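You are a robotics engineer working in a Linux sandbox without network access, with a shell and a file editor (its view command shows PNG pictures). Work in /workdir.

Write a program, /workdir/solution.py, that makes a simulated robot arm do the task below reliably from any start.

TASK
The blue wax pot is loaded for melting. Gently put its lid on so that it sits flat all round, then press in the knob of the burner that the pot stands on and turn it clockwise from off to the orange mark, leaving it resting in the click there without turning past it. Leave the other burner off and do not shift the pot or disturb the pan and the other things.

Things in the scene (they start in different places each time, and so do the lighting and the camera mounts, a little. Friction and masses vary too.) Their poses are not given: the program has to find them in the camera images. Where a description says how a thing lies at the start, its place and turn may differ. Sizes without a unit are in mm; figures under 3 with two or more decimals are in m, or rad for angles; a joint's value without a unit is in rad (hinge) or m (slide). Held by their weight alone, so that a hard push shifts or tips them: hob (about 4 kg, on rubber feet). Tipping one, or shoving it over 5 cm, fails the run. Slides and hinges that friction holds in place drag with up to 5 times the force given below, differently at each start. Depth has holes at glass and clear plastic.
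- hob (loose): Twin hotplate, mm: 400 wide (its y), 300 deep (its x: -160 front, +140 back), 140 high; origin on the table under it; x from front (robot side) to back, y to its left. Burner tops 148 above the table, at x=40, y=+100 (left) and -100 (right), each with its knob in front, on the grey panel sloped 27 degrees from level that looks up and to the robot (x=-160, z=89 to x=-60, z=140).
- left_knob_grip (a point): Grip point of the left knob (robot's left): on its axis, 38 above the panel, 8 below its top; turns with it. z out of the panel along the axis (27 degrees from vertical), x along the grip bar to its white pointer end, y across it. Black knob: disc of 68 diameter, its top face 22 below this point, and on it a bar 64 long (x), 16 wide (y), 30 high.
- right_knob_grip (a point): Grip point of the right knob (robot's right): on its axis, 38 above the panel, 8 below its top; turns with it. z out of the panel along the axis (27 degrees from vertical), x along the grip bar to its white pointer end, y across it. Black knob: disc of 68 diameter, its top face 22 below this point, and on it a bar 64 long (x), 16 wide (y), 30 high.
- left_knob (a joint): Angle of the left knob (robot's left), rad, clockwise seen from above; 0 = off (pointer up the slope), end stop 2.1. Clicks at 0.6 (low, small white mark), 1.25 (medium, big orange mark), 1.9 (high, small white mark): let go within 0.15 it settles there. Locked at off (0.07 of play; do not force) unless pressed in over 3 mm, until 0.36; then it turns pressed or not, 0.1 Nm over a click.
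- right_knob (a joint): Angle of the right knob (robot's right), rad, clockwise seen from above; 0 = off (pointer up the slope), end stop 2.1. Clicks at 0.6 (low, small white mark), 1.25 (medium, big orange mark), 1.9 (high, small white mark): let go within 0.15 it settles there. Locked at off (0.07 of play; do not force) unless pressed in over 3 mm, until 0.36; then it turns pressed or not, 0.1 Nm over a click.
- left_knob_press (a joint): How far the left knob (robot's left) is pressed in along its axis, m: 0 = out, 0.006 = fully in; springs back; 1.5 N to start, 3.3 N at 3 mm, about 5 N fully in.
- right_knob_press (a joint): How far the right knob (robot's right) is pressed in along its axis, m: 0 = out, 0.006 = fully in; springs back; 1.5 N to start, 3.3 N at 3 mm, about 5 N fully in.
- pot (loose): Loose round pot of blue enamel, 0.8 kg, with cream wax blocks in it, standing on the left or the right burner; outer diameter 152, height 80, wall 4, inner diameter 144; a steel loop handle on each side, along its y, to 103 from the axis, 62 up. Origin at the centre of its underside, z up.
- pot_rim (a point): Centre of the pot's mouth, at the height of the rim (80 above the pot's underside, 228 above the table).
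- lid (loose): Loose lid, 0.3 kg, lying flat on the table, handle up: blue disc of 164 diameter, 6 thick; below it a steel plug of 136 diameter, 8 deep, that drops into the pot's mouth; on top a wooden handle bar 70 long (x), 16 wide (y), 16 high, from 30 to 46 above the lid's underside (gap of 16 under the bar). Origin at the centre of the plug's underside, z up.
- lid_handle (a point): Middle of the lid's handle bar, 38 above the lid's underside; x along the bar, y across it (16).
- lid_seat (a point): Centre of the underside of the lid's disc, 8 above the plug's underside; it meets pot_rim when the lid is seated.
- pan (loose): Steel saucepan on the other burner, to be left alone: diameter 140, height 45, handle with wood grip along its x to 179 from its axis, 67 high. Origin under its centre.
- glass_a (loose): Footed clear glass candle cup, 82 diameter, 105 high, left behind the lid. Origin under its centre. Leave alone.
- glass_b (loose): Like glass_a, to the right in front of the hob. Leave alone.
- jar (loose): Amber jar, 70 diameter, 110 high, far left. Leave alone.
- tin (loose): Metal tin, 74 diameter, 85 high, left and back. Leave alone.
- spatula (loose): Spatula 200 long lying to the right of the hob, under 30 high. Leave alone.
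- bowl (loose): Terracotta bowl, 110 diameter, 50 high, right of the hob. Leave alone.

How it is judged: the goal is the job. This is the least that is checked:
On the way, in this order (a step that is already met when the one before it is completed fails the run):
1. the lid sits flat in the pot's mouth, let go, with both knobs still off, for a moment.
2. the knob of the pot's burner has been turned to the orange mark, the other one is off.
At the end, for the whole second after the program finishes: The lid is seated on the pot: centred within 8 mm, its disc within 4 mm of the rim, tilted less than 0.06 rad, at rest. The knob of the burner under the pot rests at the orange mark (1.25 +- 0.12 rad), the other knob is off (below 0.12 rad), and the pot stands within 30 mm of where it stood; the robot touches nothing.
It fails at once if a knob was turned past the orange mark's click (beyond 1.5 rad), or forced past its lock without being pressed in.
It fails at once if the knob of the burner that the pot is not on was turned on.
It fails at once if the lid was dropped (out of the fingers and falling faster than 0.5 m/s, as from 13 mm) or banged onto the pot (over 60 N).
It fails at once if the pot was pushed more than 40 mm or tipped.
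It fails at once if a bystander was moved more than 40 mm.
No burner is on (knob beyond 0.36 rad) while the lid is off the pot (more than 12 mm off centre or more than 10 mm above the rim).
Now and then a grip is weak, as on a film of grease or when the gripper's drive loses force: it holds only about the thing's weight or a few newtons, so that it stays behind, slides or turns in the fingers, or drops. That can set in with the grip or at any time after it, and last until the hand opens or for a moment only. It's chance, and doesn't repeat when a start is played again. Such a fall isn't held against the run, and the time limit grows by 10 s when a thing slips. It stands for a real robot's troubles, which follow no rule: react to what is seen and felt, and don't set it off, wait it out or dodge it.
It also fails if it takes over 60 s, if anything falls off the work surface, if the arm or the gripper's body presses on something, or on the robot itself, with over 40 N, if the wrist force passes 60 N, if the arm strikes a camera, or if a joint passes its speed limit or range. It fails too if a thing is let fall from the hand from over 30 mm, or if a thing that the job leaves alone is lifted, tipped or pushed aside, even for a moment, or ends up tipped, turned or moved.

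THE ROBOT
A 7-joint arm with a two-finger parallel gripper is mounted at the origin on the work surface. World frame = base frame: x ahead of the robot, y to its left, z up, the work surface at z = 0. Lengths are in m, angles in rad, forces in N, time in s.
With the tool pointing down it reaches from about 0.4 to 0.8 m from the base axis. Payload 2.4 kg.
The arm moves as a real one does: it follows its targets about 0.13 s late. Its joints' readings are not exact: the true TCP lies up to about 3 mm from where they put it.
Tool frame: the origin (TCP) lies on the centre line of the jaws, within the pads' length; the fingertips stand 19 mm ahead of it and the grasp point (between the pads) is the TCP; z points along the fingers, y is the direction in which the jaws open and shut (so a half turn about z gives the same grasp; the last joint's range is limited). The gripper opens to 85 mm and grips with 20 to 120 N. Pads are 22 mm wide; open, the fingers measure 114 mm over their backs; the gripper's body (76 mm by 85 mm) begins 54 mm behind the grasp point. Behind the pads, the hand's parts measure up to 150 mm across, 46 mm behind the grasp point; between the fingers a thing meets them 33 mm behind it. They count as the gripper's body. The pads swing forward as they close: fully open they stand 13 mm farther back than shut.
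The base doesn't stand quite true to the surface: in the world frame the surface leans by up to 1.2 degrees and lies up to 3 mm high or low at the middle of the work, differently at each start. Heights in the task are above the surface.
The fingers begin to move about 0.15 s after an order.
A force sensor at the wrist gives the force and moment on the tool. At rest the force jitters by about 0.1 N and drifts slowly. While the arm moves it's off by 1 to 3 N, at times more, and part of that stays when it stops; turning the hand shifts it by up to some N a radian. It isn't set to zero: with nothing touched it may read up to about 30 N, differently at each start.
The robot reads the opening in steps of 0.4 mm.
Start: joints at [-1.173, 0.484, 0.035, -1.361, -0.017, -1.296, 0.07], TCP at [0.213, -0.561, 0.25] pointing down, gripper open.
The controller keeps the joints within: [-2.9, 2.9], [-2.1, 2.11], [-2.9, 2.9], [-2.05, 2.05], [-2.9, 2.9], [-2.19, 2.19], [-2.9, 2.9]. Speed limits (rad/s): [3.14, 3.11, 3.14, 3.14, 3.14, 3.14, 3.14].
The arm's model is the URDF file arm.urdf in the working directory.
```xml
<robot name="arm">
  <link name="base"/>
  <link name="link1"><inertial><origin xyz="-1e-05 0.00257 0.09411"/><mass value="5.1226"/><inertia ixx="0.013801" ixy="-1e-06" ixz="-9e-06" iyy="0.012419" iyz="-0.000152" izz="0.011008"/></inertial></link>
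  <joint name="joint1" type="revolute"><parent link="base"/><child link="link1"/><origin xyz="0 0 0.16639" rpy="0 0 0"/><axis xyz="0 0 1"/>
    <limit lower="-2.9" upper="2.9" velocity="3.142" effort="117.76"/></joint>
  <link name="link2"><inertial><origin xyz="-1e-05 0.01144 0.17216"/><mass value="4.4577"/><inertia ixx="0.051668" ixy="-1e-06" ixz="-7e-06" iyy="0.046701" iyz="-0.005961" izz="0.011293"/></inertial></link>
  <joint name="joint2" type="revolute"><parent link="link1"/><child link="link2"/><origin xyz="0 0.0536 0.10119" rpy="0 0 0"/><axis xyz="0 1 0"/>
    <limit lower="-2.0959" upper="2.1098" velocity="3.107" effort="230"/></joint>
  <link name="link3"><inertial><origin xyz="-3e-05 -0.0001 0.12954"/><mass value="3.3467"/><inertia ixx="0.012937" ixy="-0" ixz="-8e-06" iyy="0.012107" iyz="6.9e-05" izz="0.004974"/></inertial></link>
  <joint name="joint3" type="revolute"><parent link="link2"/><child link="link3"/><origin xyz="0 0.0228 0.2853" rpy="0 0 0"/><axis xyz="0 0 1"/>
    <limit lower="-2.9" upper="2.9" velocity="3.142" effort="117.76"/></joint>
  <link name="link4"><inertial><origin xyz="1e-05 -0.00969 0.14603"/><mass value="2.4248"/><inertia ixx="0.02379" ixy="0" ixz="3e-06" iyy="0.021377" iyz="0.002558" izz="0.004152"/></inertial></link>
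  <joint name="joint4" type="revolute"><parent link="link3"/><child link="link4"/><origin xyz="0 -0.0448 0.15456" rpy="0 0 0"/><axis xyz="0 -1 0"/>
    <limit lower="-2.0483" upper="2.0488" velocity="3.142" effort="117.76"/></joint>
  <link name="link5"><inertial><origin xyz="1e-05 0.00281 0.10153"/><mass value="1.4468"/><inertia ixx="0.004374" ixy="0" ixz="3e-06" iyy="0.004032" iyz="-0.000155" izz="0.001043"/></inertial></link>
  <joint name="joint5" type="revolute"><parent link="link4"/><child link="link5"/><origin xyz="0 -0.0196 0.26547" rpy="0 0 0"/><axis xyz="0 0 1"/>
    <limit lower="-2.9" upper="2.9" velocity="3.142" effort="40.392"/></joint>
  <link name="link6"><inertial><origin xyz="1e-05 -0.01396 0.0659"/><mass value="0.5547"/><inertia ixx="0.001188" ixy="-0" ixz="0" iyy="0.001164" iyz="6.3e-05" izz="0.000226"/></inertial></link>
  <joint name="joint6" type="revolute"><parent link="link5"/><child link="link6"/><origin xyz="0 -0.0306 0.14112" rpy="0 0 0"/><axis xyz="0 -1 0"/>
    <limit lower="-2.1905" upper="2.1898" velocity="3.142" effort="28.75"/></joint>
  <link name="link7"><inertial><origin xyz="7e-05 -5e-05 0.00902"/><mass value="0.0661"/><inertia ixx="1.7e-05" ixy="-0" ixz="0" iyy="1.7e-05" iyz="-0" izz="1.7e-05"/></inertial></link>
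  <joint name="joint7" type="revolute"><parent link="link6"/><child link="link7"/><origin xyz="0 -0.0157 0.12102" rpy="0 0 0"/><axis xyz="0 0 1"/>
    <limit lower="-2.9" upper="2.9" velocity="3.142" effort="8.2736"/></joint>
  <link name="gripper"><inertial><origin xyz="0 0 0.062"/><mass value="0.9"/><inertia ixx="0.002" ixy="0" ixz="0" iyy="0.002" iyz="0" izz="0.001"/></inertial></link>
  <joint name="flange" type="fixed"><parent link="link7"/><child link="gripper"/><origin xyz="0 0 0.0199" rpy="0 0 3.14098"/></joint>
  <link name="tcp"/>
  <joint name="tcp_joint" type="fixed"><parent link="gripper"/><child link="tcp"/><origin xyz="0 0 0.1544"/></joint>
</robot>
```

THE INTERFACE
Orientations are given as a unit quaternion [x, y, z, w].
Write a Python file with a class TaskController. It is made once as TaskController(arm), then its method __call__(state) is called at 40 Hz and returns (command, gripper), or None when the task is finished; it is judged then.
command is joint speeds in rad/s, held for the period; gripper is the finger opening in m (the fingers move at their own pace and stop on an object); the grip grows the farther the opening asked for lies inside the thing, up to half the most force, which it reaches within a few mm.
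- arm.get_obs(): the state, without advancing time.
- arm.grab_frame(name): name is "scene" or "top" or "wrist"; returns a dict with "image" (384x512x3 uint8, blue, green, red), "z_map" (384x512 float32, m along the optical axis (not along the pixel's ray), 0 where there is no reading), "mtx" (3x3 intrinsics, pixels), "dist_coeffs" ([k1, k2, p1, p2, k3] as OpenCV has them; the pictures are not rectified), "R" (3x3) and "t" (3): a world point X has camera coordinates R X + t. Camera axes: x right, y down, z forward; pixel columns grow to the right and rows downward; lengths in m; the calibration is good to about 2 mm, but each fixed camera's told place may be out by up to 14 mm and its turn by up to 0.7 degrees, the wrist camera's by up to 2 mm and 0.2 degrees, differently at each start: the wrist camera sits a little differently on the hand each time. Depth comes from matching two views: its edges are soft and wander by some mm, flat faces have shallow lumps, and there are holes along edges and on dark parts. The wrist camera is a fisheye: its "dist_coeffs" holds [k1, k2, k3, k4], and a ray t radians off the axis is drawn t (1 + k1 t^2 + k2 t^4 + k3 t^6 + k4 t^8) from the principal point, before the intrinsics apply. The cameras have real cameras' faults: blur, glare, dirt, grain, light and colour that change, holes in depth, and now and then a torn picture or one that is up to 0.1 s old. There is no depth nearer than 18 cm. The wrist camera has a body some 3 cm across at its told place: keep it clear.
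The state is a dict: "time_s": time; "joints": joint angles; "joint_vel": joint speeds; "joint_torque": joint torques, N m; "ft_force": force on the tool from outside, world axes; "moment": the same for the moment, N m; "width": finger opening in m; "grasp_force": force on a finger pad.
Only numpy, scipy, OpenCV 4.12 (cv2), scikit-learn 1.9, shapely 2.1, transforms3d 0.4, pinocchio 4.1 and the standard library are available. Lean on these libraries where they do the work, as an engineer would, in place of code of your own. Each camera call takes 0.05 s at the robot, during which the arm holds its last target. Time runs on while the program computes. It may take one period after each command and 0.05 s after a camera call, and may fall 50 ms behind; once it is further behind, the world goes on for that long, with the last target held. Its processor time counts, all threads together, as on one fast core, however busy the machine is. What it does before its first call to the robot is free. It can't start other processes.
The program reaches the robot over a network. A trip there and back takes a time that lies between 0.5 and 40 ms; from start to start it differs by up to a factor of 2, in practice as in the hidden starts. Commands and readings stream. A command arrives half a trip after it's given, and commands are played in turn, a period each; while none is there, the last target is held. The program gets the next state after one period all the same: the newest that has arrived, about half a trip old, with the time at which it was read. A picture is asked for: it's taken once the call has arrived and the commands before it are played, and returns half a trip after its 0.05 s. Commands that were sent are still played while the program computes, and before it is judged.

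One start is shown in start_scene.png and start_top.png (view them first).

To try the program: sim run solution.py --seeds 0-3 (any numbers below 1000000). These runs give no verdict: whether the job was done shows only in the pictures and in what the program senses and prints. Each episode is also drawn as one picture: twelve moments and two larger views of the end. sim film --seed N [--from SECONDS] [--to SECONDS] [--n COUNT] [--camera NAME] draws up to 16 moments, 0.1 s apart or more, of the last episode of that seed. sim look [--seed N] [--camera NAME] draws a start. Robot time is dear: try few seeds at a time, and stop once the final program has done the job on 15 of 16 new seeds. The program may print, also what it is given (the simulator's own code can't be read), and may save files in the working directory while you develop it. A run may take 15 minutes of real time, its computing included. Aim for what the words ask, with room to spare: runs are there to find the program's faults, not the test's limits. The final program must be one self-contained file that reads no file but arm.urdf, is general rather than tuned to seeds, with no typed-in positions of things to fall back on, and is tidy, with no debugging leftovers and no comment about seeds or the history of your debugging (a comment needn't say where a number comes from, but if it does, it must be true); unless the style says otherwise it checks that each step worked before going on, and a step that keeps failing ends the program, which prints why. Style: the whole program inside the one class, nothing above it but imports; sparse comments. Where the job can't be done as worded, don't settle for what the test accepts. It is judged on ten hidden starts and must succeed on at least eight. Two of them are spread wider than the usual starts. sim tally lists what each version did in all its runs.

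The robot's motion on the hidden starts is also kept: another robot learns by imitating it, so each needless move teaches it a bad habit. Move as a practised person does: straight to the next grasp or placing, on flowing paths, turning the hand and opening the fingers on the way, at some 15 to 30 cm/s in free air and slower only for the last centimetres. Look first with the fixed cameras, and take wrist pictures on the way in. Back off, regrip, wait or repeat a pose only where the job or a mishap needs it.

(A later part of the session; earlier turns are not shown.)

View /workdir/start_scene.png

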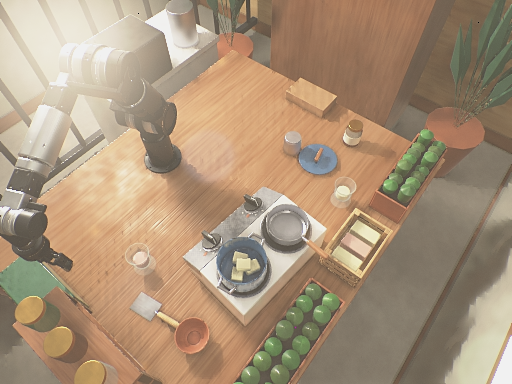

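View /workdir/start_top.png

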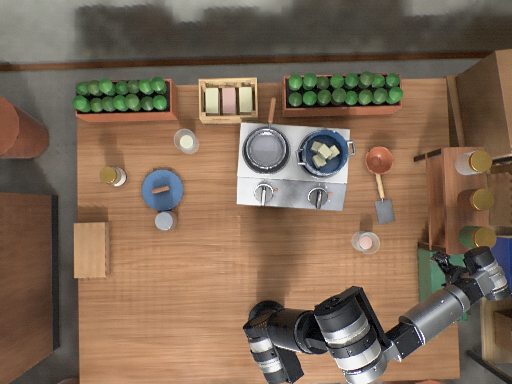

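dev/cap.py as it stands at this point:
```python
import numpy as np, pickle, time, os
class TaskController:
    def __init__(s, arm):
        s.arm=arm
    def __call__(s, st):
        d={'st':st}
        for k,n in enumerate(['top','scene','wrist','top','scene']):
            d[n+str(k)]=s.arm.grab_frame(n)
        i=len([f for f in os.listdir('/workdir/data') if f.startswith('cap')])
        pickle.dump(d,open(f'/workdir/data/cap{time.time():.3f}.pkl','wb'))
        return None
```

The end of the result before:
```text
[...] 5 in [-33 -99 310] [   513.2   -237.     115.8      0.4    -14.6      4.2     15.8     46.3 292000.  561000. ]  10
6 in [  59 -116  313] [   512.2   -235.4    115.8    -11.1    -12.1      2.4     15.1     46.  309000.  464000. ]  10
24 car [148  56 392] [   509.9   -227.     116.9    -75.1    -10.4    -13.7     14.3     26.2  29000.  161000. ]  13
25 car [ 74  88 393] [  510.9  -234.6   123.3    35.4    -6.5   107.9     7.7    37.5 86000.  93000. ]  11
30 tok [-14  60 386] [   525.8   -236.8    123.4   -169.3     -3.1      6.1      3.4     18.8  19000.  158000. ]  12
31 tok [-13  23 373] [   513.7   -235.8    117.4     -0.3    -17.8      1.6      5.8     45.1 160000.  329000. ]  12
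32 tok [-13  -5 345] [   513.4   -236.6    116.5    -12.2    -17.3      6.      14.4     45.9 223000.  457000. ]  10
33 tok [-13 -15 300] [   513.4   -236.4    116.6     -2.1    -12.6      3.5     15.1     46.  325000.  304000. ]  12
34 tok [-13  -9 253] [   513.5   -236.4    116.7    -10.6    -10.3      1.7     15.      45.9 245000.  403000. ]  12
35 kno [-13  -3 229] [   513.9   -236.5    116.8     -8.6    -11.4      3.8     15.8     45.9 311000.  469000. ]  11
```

```bash
cd /workdir; cat > solution.py <<'E'
import cv2
import numpy as np
import pinocchio as pin
from scipy.interpolate import BSpline
from scipy.optimize import least_squares


class TaskController:
    """Puts the lid on the wax pot, then turns that burner's knob to the orange mark.

    The job is a generator that yields one command a period. A hand pose is
    [x, y, z, tilt about x, tilt about y, yaw, swivel]; swivel is joint 3, which swings the elbow out.
    """

    DT = 0.025
    METRIC = np.array([1, 1, 1, 0.2, 0.2, 0.15, 0.2])
    DOWN = np.diag([1.0, -1.0, -1.0])
    CELL, CORNER, GRID = 0.005, np.array([0.1, -0.65]), (170, 260)
    SLOPE = np.arctan2(0.051, 0.1)
    OPEN, SHUT = 0.042, 0.006
    LID_RADIUS, LID_DISC = 0.082, 0.006
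    LID_HOLD = 0.025  # TCP above the lid's top face
    KNOB_HOLD = 0.040  # TCP above the panel
    MARK = 1.25

    class Failure(Exception):
        pass

    def __init__(self, arm):
        cv2.setNumThreads(1)
        self.arm = arm
        self.model = pin.buildModelFromUrdf("arm.urdf")
        self.data = self.model.createData()
        self.tcp = self.model.getFrameId("tcp")
        self.limit = self.model.upperPositionLimit - 0.02
        self.rays = {}
        self.grip = self.OPEN
        self.speed = 0.0
        self.shot_at = -1.0
        self.skew = 0.0
        self.up = np.array([0.0, 0.0, 1.0])
        self.pot_fixes = []
        self.script = self.job()

    def __call__(self, state):
        self.state = state
        try:
            return next(self.script, None)
        except self.Failure as why:
            print("Stopped:", why)
            return None

    # The job

    def job(self):
        self.q = self.state["joints"].copy()
        p, R = self.fk(self.q)
        self.pose = np.r_[p, 0, 0, np.arctan2(R[1, 0], R[0, 0]), self.q[2]]
        self.survey()
        self.lean, self.swivel = self.plan_knob(0.0)
        yield from self.put_lid_on()
        yield from self.set_knob()
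        print("Done: the lid is seated and the knob rests at the orange mark.")

    def put_lid_on(self):
        for attempt in range(5):
            if attempt:
                yield from self.search_lid()
            trouble = None
            if not (attempt and self.seated(self.lid)):
                trouble = (yield from self.pick_lid(first=not attempt)) or (yield from self.place_lid())
            trouble = trouble or (yield from self.reach_knob(0.0, from_pot=True))
            if not trouble:
                return
            print(f"{self.state['time_s']:.1f} s: {trouble}")
        raise self.Failure(f"could not put the lid on: {trouble}")

    def set_knob(self):
        angle = 0.0
        for attempt in range(4):
            trouble = (yield from self.reach_knob(angle)) if attempt else None
            trouble = trouble or (yield from self.turn_knob(angle))
            angle = yield from self.leave_knob()
            if abs(angle - self.MARK) < 0.12:
                return
            trouble = trouble or f"the knob stands at {angle:.2f} rad"
            print(f"{self.state['time_s']:.1f} s: {trouble}")
        raise self.Failure(f"could not set the knob: {trouble}")

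    # The lid

    def pick_lid(self, first):
        flip, lean, swivel = self.plan_lid()
        start, fixes, passed = self.pose, [], []

        def route():
            centre, axes = self.lid
            hold = self.hand(centre + axes[:, 2] * self.LID_HOLD, axes @ self.rot(2, flip), lean, swivel)
            way = [self.back(hold, 0.07), hold]
            if not first:
                over = self.back(hold, 0.12)
                over[2] = max(over[2], start[2] - 0.05)
                return [over, *way]
            over, bend = hold.copy(), (start + hold) / 2
            bend[:2] *= 0.52 / np.linalg.norm(bend[:2])
            over[2] = bend[2] = 0.33
            return [bend, over, *way]

        def watch(left):
            gap = np.linalg.norm(self.pose[:3] - self.lid[0])
            if first and len(passed) < 2 and self.pose[1] > self.foot[1] - 0.03 and self.due(0.3):
                passed.append(self.view_hob(self.shoot("wrist")))
            elif 0.115 < gap < 0.29 and len(fixes) < 3 and self.due(0.2):
                fix = self.fit_lid(self.shoot("wrist"), *self.lid)
                if fix:
                    fixes.append(fix)
                    self.lid = self.merge_lids(fixes)
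            elif first and gap < 0.11 and not fixes:
                return "the lid was not seen on the way in"
            return self.bumped(15)

        self.grip = self.OPEN
        self.tare()
        trouble = yield from self.glide(route, 0.3, watch)
        if trouble:
            return trouble
        if not (yield from self.close()):
            yield from self.release()
            return "the fingers missed the lid's handle"
        R = self.turn(self.pose)
        self.held = R.T @ (self.lid[0] - self.pose[:3]), R.T @ self.lid[1]

    def place_lid(self):
        start, views = self.pose, []
        ahead = self.pot[:2] - start[:2]
        far = np.linalg.norm(ahead) > 0.1
        # The camera leads, so that it sees the pot before the lid hides it.
        heading = np.arctan2(ahead[1], ahead[0]) if far else start[5]
        yaw = np.clip(np.clip(start[5], heading, self.yaw), heading - 0.6, heading + 0.6) if far else start[5]

        def seat():
            offset, axes = self.held
            R = self.frame(self.up, [np.cos(yaw), np.sin(yaw), 0]) @ self.frame(axes[:, 2], [1, 0, 0]).T
            return self.to_pose(self.pot + self.up * self.LID_DISC - R @ offset, R, 0.8 * self.swivel)

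        def route():
            end = seat()
            top, over = (start + end) / 2, end.copy()
            top[:2] = start[:2]
            top[2] = over[2] = end[2] + (0.09 if far else 0.045)
            return [self.rise(start, 0.02), top, over, self.rise(end, 0.04), self.rise(end, 0.012)]

        def watch(left):
            if self.state["width"] < 0.011:
                return "the lid slipped out of the fingers"
            gap = np.linalg.norm(self.pot[:2] - self.pose[:2])
            if not views and self.pose[2] > start[2] + 0.04:
                views.append(self.view_held(self.shoot("wrist")))
            elif 0.04 < gap < 0.17 and self.pose[2] > self.pot[2] + 0.08 and len(views) < 4 and self.due(0.2):
                f = self.shoot("wrist")
                views.append(self.view_held(f))
                self.view_pot(f)
            if 0.05 < left < 0.08:
                self.tare()
            return self.bumped(6 if left < 0.03 else 15)

        self.tare()
        trouble = yield from self.glide(route, 0.25, watch, end_speed=0.03)
        if trouble and self.state["width"] < 0.011:
            return trouble
        if not trouble:
            floor = seat()[2] - 0.006
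            while self.load() @ self.up < 4 and self.pose[2] > floor:
                self.speed = np.clip(2 * (self.pose[2] - floor - 0.004), 0.012, 0.03)
                yield from self.step(self.rise(self.pose, -self.speed * self.DT))
        yield from self.release()

    def search_lid(self):
        self.grip = self.OPEN
        near = self.rise(self.pose, np.clip(0.07, 0.18 - self.pose[2], max(0, 0.38 - self.pose[2])))
        high = np.r_[near[:2] - 0.05 * self.turn(near)[:2, 0], 0.39, 0, 0, near[5:]]
        wide = [np.r_[self.foot[0], y, 0.39, 0, 0, 0, -0.5] for y in (self.hob[1] + 0.25, self.hob[1] - 0.1)]
        for spot in (near, high, *wide):
            lifted = self.rise(self.pose, spot[2] - self.pose[2])
            yield from self.glide(lambda: [lifted, spot], 0.25)
            yield from self.wait(0.15)
            f = self.shoot("wrist")
            lid = self.spot_lid(f)
            if lid:
                self.lid, self.cloud = lid, self.near(f, lid[0], 0.3)
                return
        raise self.Failure("the lid is nowhere to be seen with its handle up")

    def seated(self, lid):
        off = lid[0] - self.pot - self.up * self.LID_DISC
        return np.hypot(*off[:2]) < 0.007 and abs(off[2]) < 0.004 and lid[1][:, 2] @ self.up > np.cos(0.03)

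    def plan_lid(self):
        centre, axes = self.lid
        grasp, options = centre + axes[:, 2] * self.LID_HOLD, []
        for flip in (0, np.pi):
            for lean in (0, -0.25, 0.25):
                for swivel in (0, -0.5, -1.0, -1.5):
                    pose = self.hand(grasp, axes @ self.rot(2, flip), lean, swivel)
                    lens = grasp + self.turn(pose) @ self.lens
                    crowd = (np.linalg.norm(self.cloud[:, :2] - lens[:2], axis=1) < 0.04) & (self.cloud[:, 2] > lens[2] - 0.03)
                    room = self.room(pose)
                    cost = 0.3 * abs(pose[5] + 0.4) + 4 * abs(lean) + 0.3 * abs(swivel - self.pose[6]) + 3 * (crowd.sum() > 5)
                    options.append((cost + 100 * max(0, 0.06 - room), room, flip, lean, swivel))
                    if room > 0.06 and swivel <= self.pose[6] + 0.25:
                        break
                if room > 0.06:
                    break
        best = min(options)
        if best[1] < 0 or axes[2, 2] < np.cos(0.8):
            raise self.Failure("the lid lies where the hand cannot take it")
        return best[2:]

    # The knob

    def knob_pose(self, angle, lean, swivel, depth=0.0):
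        height = self.KNOB_HOLD + 0.006 * np.sin(abs(lean)) - depth
        return self.hand(self.foot + self.panel[:, 2] * height, self.panel @ self.rot(2, -angle), lean, swivel)

    def plan_knob(self, angle):
        """The least lean of the hand along the bar and swing of the elbow that keep the turn within reach."""
        options = [(lean, swivel) for lean in np.arange(0, 0.56, 0.11) for swivel in np.arange(0, -1.51, -0.25)]
        options.sort(key=lambda o: (o[0] / 0.3) ** 2 + o[1] ** 2)
        rooms = []
        for option in options:
            rooms.append(min(self.room(self.knob_pose(a, *option, depth=0.006)) for a in (angle, self.MARK)))
            if rooms[-1] > 0.04:
                return option
        return options[np.argmax(rooms)]

    def reach_knob(self, angle, from_pot=False):
        start, fixes, checks = self.pose, [], []

        def route():
            hold = self.knob_pose(angle, self.lean, self.swivel)
            if not from_pot:
                return [self.back(hold, 0.05), hold]
            over = self.back(hold, 0.15)
            over[2] = top = max(start[2], self.pot[2] + 0.115)
            return [self.rise(start, min(0.03, top - start[2])), self.rise(start, top - start[2]), over, self.back(hold, 0.06), hold]

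        def watch(left):
            gap = np.linalg.norm(self.pose[:3] - self.foot)
            if from_pot and not any(checks):
                if np.linalg.norm(self.pose[:2] - self.pot[:2]) > 0.05 and self.due(0.12):
                    lid = self.fit_lid(self.shoot("wrist"), self.pot + self.up * self.LID_DISC, self.frame(self.up), handle=False)
                    checks.append(bool(lid) and self.seated(lid))
                    if len(checks) == 3 and not any(checks):
                        return "the lid does not sit flat on the pot"
            elif 0.09 < gap < 0.2 and len(fixes) < 3 and self.due(0.2):
                fix = self.fit_knob(self.shoot("wrist"), angle)
                if fix:
                    fixes.append(fix)
                    self.set_panel(self.consensus([x[0] for x in fixes]), np.mean([x[1] for x in fixes], 0))
            return self.bumped(12)

        self.grip = self.OPEN
        self.tare()
        return (yield from self.glide(route, 0.22, watch))

    def turn_knob(self, angle):
        axis, give = self.panel[:, 2], np.zeros(3)

        def work(a, depth):
            side = self.load() - axis * (self.load() @ axis)
            size = np.linalg.norm(side)
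            give[:] += side / max(size, 1e-6) * np.clip(size - 3, 0, 20) * 0.0004 * self.DT
            pose = self.knob_pose(a, self.lean, self.swivel, depth)
            pose[:3] += give
            yield from self.step(pose)

        if not (yield from self.close(tare=True)):
            return "the fingers missed the knob"
        depth = 0.0
        if angle < 0.45:
            while self.load() @ axis < (7 if depth > 0.006 else 14):
                if depth > 0.016:
                    return "the knob did not press in"
                depth += (0.018 if depth < 0.004 else 0.008) * self.DT
                yield from work(angle, depth)
        count = int((0.7 + 0.7 * abs(self.MARK - angle)) / self.DT)
        for s in np.linspace(0, 1, count):
            a = angle + (self.MARK - angle) * s * s * (3 - 2 * s)
            if a > 0.5:
                depth = max(0.0, depth - 0.015 * self.DT)
            elif self.load() @ axis > 12:
                depth -= 0.003 * self.DT
            if abs((self.state["moment"] - self.rest_moment) @ axis) > 0.7:
                return "the knob resists turning"
            yield from work(a, depth)

    def leave_knob(self):
        yield from self.release()
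        away = self.back(self.pose, 0.1)
        yield from self.glide(lambda: [away], 0.2)
        angles = []
        for _ in range(4):
            fix = self.fit_knob(self.shoot("wrist"))
            if fix:
                angles.append(fix[2])
                if abs(fix[2] - self.MARK) < 0.08 or len(angles) == 3:
                    break
            yield from self.wait(0.05)
        if not angles:
            raise self.Failure("the knob cannot be seen to check it")
        return float(np.median(angles))

    # Motion

    def step(self, pose):
        self.pose = pose
        rate = (np.clip(self.ik(pose, self.q), -self.limit, self.limit) - self.q) / self.DT
        rate /= max(1.0, np.abs(rate).max() / 2.2)
        self.q = self.q + rate * self.DT
        yield rate, self.grip

    def wait(self, seconds):
        self.speed = 0.0
        for _ in range(round(seconds / self.DT)):
            yield from self.step(self.pose)

    def glide(self, route, speed, watch=None, end_speed=0.005):
        """Follows a spline over the poses of route(), which may change on the way, until watch() reports trouble."""
        points = np.array([self.pose, *route()])
        n, degree = len(points), min(2, len(points) - 1)
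        knots = np.r_[np.zeros(degree), np.linspace(0, 1, n - degree + 1), np.ones(degree)]
        spline, us = BSpline(knots, np.eye(n), degree), np.linspace(0, 1, 300)
        basis, u, trouble, self.speed = spline(us), 0.0, None, 0.0
        while u < 1:
            points[1:] += 0.25 * (np.array(route()) - points[1:])
            arc = np.r_[0, np.cumsum(np.linalg.norm(np.diff(basis @ points, axis=0) * self.METRIC, axis=1) + 1e-9)]
            done = np.interp(u, us, arc)
            left = arc[-1] - done
            self.speed = min(self.speed + 0.7 * self.DT, speed, np.sqrt(end_speed ** 2 + 0.6 * left), 0.03 + 3 * left)
            u = np.interp(done + self.speed * self.DT, arc, us)
            yield from self.step(spline(u) @ points)
            trouble = watch(left) if watch else None
            if trouble:
                return trouble

    def close(self, tare=False):
        self.grip = self.SHUT
        widths = []
        for i in range(40):
            yield from self.wait(self.DT)
            if tare and i == 8:
                self.tare()
            widths.append(self.state["width"])
            if i > 10 and widths[-1] < 0.026 and widths[-3] - widths[-1] < 0.0005:
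                break
        return 0.012 < widths[-1] < 0.022

    def release(self):
        self.grip = self.OPEN
        for _ in range(24):
            yield from self.wait(self.DT)
            if self.state["width"] > 0.019:
                break

    def tare(self):
        self.rest_force, self.rest_moment = self.state["ft_force"].copy(), self.state["moment"].copy()

    def load(self):
        return self.state["ft_force"] - self.rest_force

    def bumped(self, force):
        return "the hand met something on its way" if np.linalg.norm(self.load()) > force else None

    # Kinematics

    @staticmethod
    def rot(axis, angle):
        return pin.exp3(np.eye(3)[axis] * angle)

    @staticmethod
    def frame(z, x=(1, 0, 0)):
        z = z / np.linalg.norm(z)
        x = x - z * (z @ x)
        x = x / np.linalg.norm(x)
        return np.column_stack([x, np.cross(z, x), z])

    def turn(self, pose):
        return pin.exp3(np.array([pose[3], pose[4], 0.0])) @ self.rot(2, pose[5]) @ self.DOWN

    def to_pose(self, p, R, swivel):
        side = np.array([R[1, 2], -R[0, 2], 0.0])
        tilt = side * np.arctan2(np.linalg.norm(side), -R[2, 2]) / max(np.linalg.norm(side), 1e-9)
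        x = pin.exp3(-tilt) @ R[:, 0]
        return np.r_[p, tilt[:2], np.arctan2(x[1], x[0]), swivel]

    def hand(self, p, axes, lean, swivel):
        """The pose that takes a bar along the x of `axes` from above, leaning along the bar."""
        return self.to_pose(p, axes @ self.rot(1, lean) @ self.DOWN, swivel)

    def back(self, pose, distance):
        return np.r_[pose[:3] - self.turn(pose)[:, 2] * distance, pose[3:]]

    def rise(self, pose, distance):
        return np.r_[pose[:3] + self.up * distance, pose[3:]]

    def fk(self, q):
        pin.framesForwardKinematics(self.model, self.data, q)
        tool = self.data.oMf[self.tcp]
        return tool.translation.copy(), tool.rotation.copy()

    def ik(self, pose, q, rounds=3):
        q, goal = q.copy(), self.turn(pose)
        q[2] = pose[6]
        for _ in range(rounds):
            p, R = self.fk(q)
            error = np.concatenate([pose[:3] - p, pin.log3(goal @ R.T)])
            J = pin.computeFrameJacobian(self.model, self.data, q, self.tcp, pin.LOCAL_WORLD_ALIGNED)
            J[:, 2] = 0
            q += np.clip(J.T @ np.linalg.solve(J @ J.T + 1e-5 * np.eye(6), error), -0.4, 0.4)
        return q

    def room(self, pose):
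        """How far the joints stay from their limits at a pose; negative if it is out of reach."""
        bearing, swivel = np.arctan2(pose[1], pose[0]), pose[6]
        guess = [bearing - 0.6 * swivel, 0.5 - 0.3 * swivel, swivel, -1.7, -0.8 * swivel, -1.0, bearing - pose[5] + 0.4 * swivel]
        q = self.ik(pose, np.array(guess), rounds=7)
        return -1.0 if np.linalg.norm(self.fk(q)[0] - pose[:3]) > 0.002 else np.min(self.limit - np.abs(q))

    # Pictures

    def due(self, seconds):
        return self.state["time_s"] > self.shot_at + seconds

    def shoot(self, name):
        f = dict(self.arm.grab_frame(name))
        self.shot_at = self.state["time_s"] + 0.06
        f["lens"] = cv2.fisheye if name == "wrist" else cv2
        if name not in self.rays:
            rows, cols = f["z_map"].shape
            uv = np.dstack(np.meshgrid(np.arange(cols), np.arange(rows))).reshape(-1, 1, 2).astype(float)
            xy = np.clip(f["lens"].undistortPoints(uv, f["mtx"], f["dist_coeffs"])[:, 0], -20, 20)
            self.rays[name] = np.c_[xy, np.ones(len(xy))].astype(np.float32)
        if name == "wrist":
            f["t"] = f["t"] + [self.skew, 0, 0]
        f["eye"] = -f["R"].T @ f["t"]
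        depth = f["z_map"].ravel()
        f["valid"] = np.flatnonzero(depth > 0)
        local = self.rays[name][f["valid"]] * depth[f["valid"], None]
        f["xyz"] = local @ f["R"].astype(np.float32) + f["eye"].astype(np.float32)
        return f

    @staticmethod
    def near(f, centre, radius):
        d = f["xyz"] - centre.astype(np.float32)
        return f["xyz"][np.einsum("ij,ij->i", d, d) < radius ** 2].astype(float)

    @staticmethod
    def thin(points, count):
        return points[::len(points) // count + 1]

    @staticmethod
    def fit_plane(points, bands):
        """Coefficients of z = a x + b y + c, refitted to the points within each band in turn."""
        A, plane = np.c_[points[:, :2], np.ones(len(points))], np.array([0, 0, np.median(points[:, 2])])
        for band in bands:
            keep = np.abs(A @ plane - points[:, 2]) < band
            if keep.sum() > 10:
                plane = np.linalg.lstsq(A[keep], points[keep, 2], rcond=None)[0]
        return plane

    @staticmethod
    def consensus(fixes, weights=None):
        """Mean of the positions that agree with the most central one, the later on a tie."""
        fixes = np.array(fixes)
        weights = np.ones(len(fixes)) if weights is None else np.array(weights)
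        apart = np.linalg.norm(fixes[:, None] - fixes, axis=2)
        agree = apart[np.argmin(apart.sum(1) - 1e-6 * np.arange(len(fixes)))] < 0.004
        return np.average(fixes[agree], axis=0, weights=weights[agree])

    # The first look, from above

    def survey(self):
        for _ in range(4):
            height, points = self.height_map(self.shoot("top"))
            hob_score, x, y, self.yaw = self.find_hob(height)
            lid = self.find_lid(height)
            self.hob, axes = np.array([x, y, 0]), self.rot(2, self.yaw)
            tall = (points[(points[:, 2] > 0.2) & (points[:, 2] < 0.25)] - self.hob) @ axes
            left, right = (np.sum(np.hypot(tall[:, 0] - 0.04, tall[:, 1] - side) < 0.09) for side in (0.1, -0.1))
            if hob_score > 0.55 and lid and max(left, right) > 2 * min(left, right) + 20:
                break
        else:
            raise self.Failure("the hob, the pot and the lid were not all found from above")
        side = 0.1 if left > right else -0.1
        self.pot = self.hob + axes @ [0.04, side, 0.228]
        self.foot = self.hob + axes @ [-0.11, side, 0.1145]
        self.panel = axes @ self.rot(1, -self.SLOPE)
        self.lid, self.cloud = lid, points[np.linalg.norm(points - lid[0], axis=1) < 0.3]
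        p, R = self.fk(self.state["joints"])
        self.lens = R.T @ (self.shoot("wrist")["eye"] - p)

    def height_map(self, f):
        cells = np.round((f["xyz"][:, :2] - self.CORNER) / self.CELL).astype(int)
        keep = np.all((cells >= 0) & (cells < self.GRID), 1) & (f["xyz"][:, 2] > -0.06)
        points, cells = f["xyz"][keep].astype(float), cells[keep]
        table = self.fit_plane(points[points[:, 2] < 0.05][::7], (0.02, 0.01, 0.005, 0.005))
        points[:, 2] -= points[:, :2] @ table[:2] + table[2]
        height = np.full(self.GRID, -1, np.float32)
        np.maximum.at(height, tuple(cells.T), points[:, 2].astype(np.float32))
        return np.where(height < -0.5, cv2.medianBlur(height, 3), height), points

    def find_hob(self, height):
        """Matches three bands of the sloped panel, the flat top and the table around them."""
        masks = [np.abs(height - z) < 0.009 for z in (0.098, 0.115, 0.132, 0.141)] + [height < 0.06]
        masks = [cv2.resize(m.astype(np.float32), None, fx=0.5, fy=0.5, interpolation=cv2.INTER_AREA) for m in masks]
        gx, gy = np.mgrid[-28:29, -28:29] * 2 * self.CELL
        best = (-1.0,)
        for yaw in np.arange(-0.8, 0.81, 0.08):
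            x, y = gx * np.cos(yaw) + gy * np.sin(yaw), gy * np.cos(yaw) - gx * np.sin(yaw)
            out = np.maximum(np.abs(x + 0.01) - 0.15, np.abs(y) - 0.2)
            parts = [(out < 0) & (np.abs(x - mid) < 0.0167) for mid in (-0.1433, -0.11, -0.0767)]
            parts.append((out < 0) & (x > -0.06) & (np.hypot(x - 0.04, np.abs(y) - 0.1) > 0.095))
            parts.append((out > 0) & (out < 0.025) & (x < 0.06))
            score = sum(w * self.share(m, p) for m, p, w in zip(masks, parts, (0.15, 0.15, 0.15, 0.25, 0.3)))
            cell = np.array(np.unravel_index(score.argmax(), score.shape))
            best = max(best, (score.max(), *(self.CORNER + self.CELL * (2 * cell + 0.5)), yaw))
        return best

    def find_lid(self, height):
        r = np.hypot(*np.mgrid[-20:21, -20:21]) * self.CELL
        flat, bar = np.abs(height - 0.014) < 0.006, (height > 0.026) & (height < 0.056)
        score = self.share(flat, (r > 0.045) & (r < 0.075)) - 0.5 * self.share(flat, (r > 0.088) & (r < 0.1))
        score += np.minimum(0.2, 0.5 * self.share(bar, r < 0.03))
        xy = self.CORNER + self.CELL * np.array(np.unravel_index(score.argmax(), score.shape))
        bar = self.CORNER + self.CELL * np.argwhere(bar)
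        bar = bar[np.linalg.norm(bar - xy, axis=1) < 0.05]
        if score.max() < 0.55 or len(bar) < 8:
            return None
        return np.r_[xy, 0.014], self.frame(self.up, np.r_[np.linalg.eigh(np.cov(bar.T))[1][:, 1], 0])

    @staticmethod
    def share(mask, patch):
        return cv2.filter2D(mask.astype(np.float32), -1, (patch / patch.sum()).astype(np.float32), borderType=cv2.BORDER_CONSTANT)

    # Close looks, from the wrist

    def view_hob(self, f):
        low = self.near(f, np.r_[f["eye"][:2], 0], 0.35)
        low = self.thin(low[np.abs(low[:, 2]) < 0.025], 2000)
        if len(low) > 300:
            table = self.fit_plane(low, (0.012, 0.005, 0.003))
            self.up = self.frame(np.r_[-table[:2], 1])[:, 2]
            self.pot[2] = self.pot[:2] @ table[:2] + table[2] + 0.228
        fix = self.fit_knob(f, 0.0)
        if fix:
            if not self.pot_fixes:
                self.pot[:2] += fix[0][:2] - self.foot[:2]
            self.set_panel(*fix[:2])
        self.view_pot(f, weight=0.2)

    def set_panel(self, foot, normal):
        self.foot, self.panel = foot, self.frame(normal, self.up)

    def view_pot(self, f, weight=1.0):
        fix = self.fit_pot(f)
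        if fix:
            self.pot_fixes.append((fix[0], fix[1] * weight))
            self.pot = self.consensus(*zip(*self.pot_fixes))

    def view_held(self, f):
        pass

    def merge_lids(self, fixes):
        along = np.mean([axes[:, 0] * np.sign(axes[:, 0] @ self.lid[1][:, 0]) for _, axes in fixes], 0)
        normal = np.mean([axes[:, 2] for _, axes in fixes], 0)
        return self.consensus([centre for centre, _ in fixes]), self.frame(normal, along)

    def fit_outline(self, f, centre, axes, radius, reach, need_depth=True):
        """Fits a circle to where blue ends; returns its centre, its radius and the share of it that was seen."""
        turns = np.linspace(0, 2 * np.pi, 72, endpoint=False)
        out, radii = np.c_[np.cos(turns), np.sin(turns)], radius + np.arange(-reach, reach + 1e-4, 0.001)
        local = (centre + (out[:, None] * radii[:, None]) @ axes[:, :2].T) @ f["R"].T + f["t"]
        uv = f["lens"].projectPoints(local.reshape(-1, 1, 3), np.zeros(3), np.zeros(3), f["mtx"], f["dist_coeffs"])[0]
        uv = uv.reshape(len(out), -1, 2).astype(np.float32)
        bgr = cv2.GaussianBlur(cv2.remap(f["image"], uv, None, cv2.INTER_LINEAR).astype(np.float32), (7, 1), 1.3)
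        blue = bgr[..., 0] - bgr[..., 2]
        drop = blue[:, :-2] - blue[:, 2:]
        keep = drop.max(1) > max(2.0, 0.4 * np.percentile(drop.max(1), 80))
        if need_depth:
            keep &= cv2.remap(f["z_map"], uv, None, cv2.INTER_NEAREST).max(1) > 0
        edge = (out * radii[drop.argmax(1) + 1, None])[keep]
        if len(edge) < 15:
            return centre, radius, 0.0
        fit = least_squares(lambda c: np.linalg.norm(edge - c[:2], axis=1) - radius - c[2], np.zeros(3),
                            loss="cauchy", f_scale=0.001, x_scale=0.001, max_nfev=15)
        return centre + axes[:, :2] @ fit.x[:2], radius + fit.x[2], np.sum(np.abs(fit.fun) < 0.002) / len(out)

    def fit_lid(self, f, centre, axes, handle=True):
        """The centre of the lid's top face and its axes (x along the handle), refined from a guess."""
        p = (self.near(f, centre, 0.12) - centre) @ axes
        r = np.hypot(p[:, 0], p[:, 1])
        face = p[(r < 0.07) & (np.abs(p[:, 2]) < 0.025)]
        if len(face) < 100:
            return None
        plane = self.fit_plane(self.thin(face, 1000), (0.01, 0.004, 0.002))
        xy, along = np.zeros(2), np.array([1.0, 0.0])
        if handle:
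            above = p[:, 2] - p[:, :2] @ plane[:2] - plane[2]
            bar = p[(np.abs(above - 0.032) < 0.006) & (r < 0.075), :2]
            if len(bar) < 20:
                return None
            bar = bar[np.linalg.norm(bar - np.median(bar, 0), axis=1) < 0.045]
            if len(bar) < 20:
                return None
            xy, along = bar.mean(0), np.linalg.eigh(np.cov(bar.T))[1][:, 1]
        centre = centre + axes @ np.r_[xy, xy @ plane[:2] + plane[2]]
        axes = axes @ self.frame(np.r_[-plane[:2], 1], np.r_[along * np.copysign(1, along[0]), 0])
        for reach in (0.02, 0.007):
            centre, radius, seen = self.fit_outline(f, centre, axes, self.LID_RADIUS, reach)
        return (centre, axes) if seen > 0.4 and abs(radius - self.LID_RADIUS) < 0.004 else None

    def spot_lid(self, f):
        return None

    def fit_pot(self, f):
        """The centre of the rim and the share of the wall that was seen."""
        axes = self.frame(self.up)
        p, eye = (self.near(f, self.pot, 0.17) - self.pot) @ axes, (f["eye"] - self.pot) @ axes
        wall = self.thin(p[(p[:, 2] > -0.045) & (p[:, 2] < 0.01)], 1200)
        if len(wall) < 100:
            return None
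        grid = np.mgrid[-8:9, -8:9].reshape(2, -1).T * 0.005
        votes = np.abs(np.linalg.norm(self.thin(wall, 300)[:, :2] - grid[:, None], axis=2) - 0.074) < 0.005
        xy = grid[votes.sum(1).argmax()]
        wall = wall[np.abs(np.linalg.norm(wall[:, :2] - xy, axis=1) - 0.074) < 0.009]
        if len(wall) < 80:
            return None
        top = p[(np.abs(p[:, 2] + 0.088) < 0.006) & (np.linalg.norm(p[:, :2] - xy, axis=1) > 0.105), 2]
        rim = np.median(top) + 0.088 if len(top) > 100 else 0.0
        outer = np.einsum("ij,ij->i", wall[:, :2] - xy, eye[:2] - wall[:, :2]) > 0
        radii = np.where(wall[:, 2] > rim - 0.003, 0.074, np.where(outer, 0.076, 0.072))
        fit = least_squares(lambda c: np.linalg.norm(wall[:, :2] - c, axis=1) - radii, xy,
                            loss="cauchy", f_scale=0.0015, x_scale=0.001, max_nfev=12)
        spokes = wall[np.abs(fit.fun) < 0.003, :2] - fit.x
        cover = len(np.unique(np.arctan2(spokes[:, 1], spokes[:, 0]) // (np.pi / 12))) / 24
        if cover < 0.3:
            return None
        centre = self.pot + axes @ np.r_[fit.x, rim]
        edge, radius, seen = self.fit_outline(f, centre, axes, 0.076, 0.006)
        if seen > 0.5 and abs(radius - 0.076) < 0.002:
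            centre = (centre + edge) / 2
        return centre, cover

    def fit_knob(self, f, angle=None):
        """Where the knob's axis meets the panel, the panel's normal and the knob's angle."""
        p = (self.near(f, self.foot, 0.13) - self.foot) @ self.panel
        panel = p[(np.abs(p[:, 0]) < 0.04) & (np.abs(p[:, 1]) < 0.1) & (np.abs(p[:, 1]) > 0.04) & (np.abs(p[:, 2]) < 0.025)]
        if len(panel) < 100:
            return None
        plane = self.fit_plane(self.thin(panel, 800), (0.01, 0.004, 0.002))
        above = p[:, 2] - p[:, :2] @ plane[:2] - plane[2]
        bar = p[(above > 0.036) & (above < 0.052) & (np.hypot(p[:, 0], p[:, 1]) < 0.065), :2]
        if len(bar) < 40:
            return None
        bar, xy = self.thin(bar, 400), np.median(bar, 0)
        disc = self.thin(p[(np.abs(above - 0.016) < 0.005) & (np.linalg.norm(p[:, :2] - xy, axis=1) < 0.05), :2], 600)
        if angle is None:
            along = np.linalg.eigh(np.cov(bar.T))[1][:, 1]
            angle = (0.5 - np.arctan2(along[1], along[0])) % np.pi - 0.5

        def overhang(x):
            cos, sin = np.cos(x[2]), np.sin(x[2])
            beyond = np.abs((bar - x[:2]) @ [[cos, sin], [-sin, cos]]) - [0.029, 0.005]
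            return np.maximum(0, np.r_[beyond.ravel(), np.linalg.norm(disc - x[:2], axis=1) - 0.031])

        fit = least_squares(overhang, np.r_[xy, angle], loss="soft_l1", f_scale=0.003, x_scale=[0.001, 0.001, 0.03], max_nfev=12)
        if len(disc) < 60 or np.mean(fit.fun > 0.006) > 0.05:
            return None
        x = fit.x
        return self.foot + self.panel @ np.r_[x[:2], x[:2] @ plane[:2] + plane[2]], self.panel @ np.r_[-plane[:2], 1], x[2]
E
cat > dev/mk.py <<'E'
import sys
s=open('/workdir/solution.py').read().replace('class TaskController:','class Core:')
s+='''

import pickle,time,traceback
np.set_printoptions(precision=1,suppress=True,linewidth=200)
def _fmt(r):
    if r is None: return None
    return [ (np.round(x*1e3,1).tolist() if np.ndim(x)<2 else np.round(x[:,[0,2]].T*1e3).tolist()) for x in r]
class TaskController(Core):
    def __init__(s,arm):
        super().__init__(arm);s.L=[];s.F=[];s.tag='';s.ev=[]
        for n in ('fit_lid','fit_pot','fit_knob','view_held','spot_lid'):
            def w(*a,_f=getattr(s,n),_n=n,**k):
                t=time.process_time();r=_f(*a,**k)
                if s.tag!='search_lid' or _n=='spot_lid': s.ev.append(f"{s.state['time_s']:.2f} {s.tag} {_n} {_fmt(r)} {1e3*(time.process_time()-t):.0f}ms")
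                return r
            setattr(s,n,w)
        for n in ('pick_lid','place_lid','search_lid','reach_knob','turn_knob','leave_knob','close','release'):
            def g(*a,_f=getattr(s,n),_n=n,**k):
                old=s.tag;s.tag=_n;s.ev.append(f"{s.state['time_s']:.2f} >{_n}");r=yield from _f(*a,**k);s.tag=old
                if r is not None and r is not True: s.ev.append(f"   {_n} -> {r}")
                return r
            setattr(s,n,g)
    def shoot(s,n):
        f=super().shoot(n);s.F.append(dict({k:f[k] for k in ('image','z_map','mtx','dist_coeffs','R','t')},name=n,tag=s.tag,time=s.state['time_s'],skew=s.skew,ctx={k:getattr(s,k,None) for k in ('pot','lid','foot','panel','up','held','pose','lens')}));return f
    def __call__(s,st):
        try: r=super().__call__(st)
        except Exception: print(traceback.format_exc());r=None
        s.L.append(dict(st,tag=s.tag,pose=s.pose.copy(),q=s.q.copy(),grip=s.grip))
        if r is None:
            key='%.3f_%.3f'%tuple(s.hob[:2]);fn=f'/workdir/data/run{time.time():.2f}.pkl'
            print(fn,key,'lean/swivel',round(s.lean,2),s.swivel,'skew',round(s.skew*1e3,1))
            pickle.dump(dict(L=s.L,F=s.F,ev=s.ev,panel=s.panel,foot=s.foot,pot=s.pot,up=s.up,hob=s.hob,yaw=s.yaw),open(fn,'wb'))
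            if VERBOSE: print('\\n'.join(s.ev))
        return r
VERBOSE=%d
'''.replace('VERBOSE=%d','VERBOSE='+sys.argv[1])
if len(sys.argv)>2: s+=open(sys.argv[2]).read()
open('/workdir/dev/run.py','w').write(s)
E
python dev/mk.py 1; sim run dev/run.py --seeds 0
```

```text
seed 0: ran (18.77 s, 0.31 s of it while the program computed)
  peaks (forces smoothed over 0.04 s; joint_speed as a share of its limit): {'wrist_N': 21.09, 'joint_speed': 0.26}
  printed:
    Done: the lid is seated and the knob rests at the orange mark.
    /workdir/data/run1799215773.46.pkl 0.603_-0.027 lean/swivel 0.22 -0.75 skew 0.0
    0.00 >pick_lid
    2.31 pick_lid fit_knob [[469.9, -118.6, 118.3], [-446.8, 56.5, 893.0], 9.3] 12ms
    2.31 pick_lid fit_pot [[617.8, -137.4, 229.8], 916.7] 12ms
    2.67 pick_lid fit_knob [[469.8, -116.8, 118.1], [-457.7, 56.5, 887.4], 17.3] 8ms
    2.67 pick_lid fit_pot [[616.5, -137.3, 230.1], 1000.0] 12ms
    3.83 pick_lid fit_lid [[511.7, 311.3, 21.6], [[-996.0, 84.0, 4.0], [3.0, -13.0, 1000.0]]] 12ms
    4.10 pick_lid fit_lid [[511.5, 311.3, 21.8], [[-998.0, 68.0, 2.0], [1.0, -15.0, 1000.0]]] 12ms
    4.37 pick_lid fit_lid [[511.6, 311.3, 21.4], [[-997.0, 71.0, 4.0], [3.0, -14.0, 1000.0]]] 12ms
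    5.47 >close
    5.88 >place_lid
    6.22 place_lid view_held None 0ms
    8.29 place_lid view_held None 0ms
    8.29 place_lid fit_pot [[616.0, -136.8, 230.4], 500.0] 8ms
    8.56 place_lid view_held None 0ms
    8.56 place_lid fit_pot [[616.5, -136.7, 230.3], 625.0] 8ms
    8.84 place_lid view_held None 0ms
    8.84 place_lid fit_pot [[616.9, -136.5, 230.4], 625.0] 12ms
    10.61 >release
    10.81 >reach_knob
    11.53 reach_knob fit_lid [[617.0, -137.4, 236.8], [[1000.0, -0.0, 0.0], [-0.0, -15.0, 1000.0]]] 16ms
    12.35 reach_knob fit_knob [[469.6, -117.1, 117.7], [-449.5, 53.6, 891.7], 31.8] 4ms
    12.63 reach_knob fit_knob [[469.3, -117.0, 117.0], [-447.9, 52.2, 892.6], 27.4] 8ms
    12.90 reach_knob fit_knob [[470.1, -117.6, 117.5], [-450.5, 54.7, 891.1], 19.2] 8ms
    13.67 >turn_knob
    13.67 >close
    16.22 >leave_knob
    16.22 >release
    17.42 leave_knob fit_knob [[469.2, -117.5, 117.1], [-451.4, 54.0, 890.7], 1262.8] 8ms
       leave_knob -> 1.2627774901121445
seed 0 drawn, picture: /workdir/pics/film_16_0.png
1 run
```

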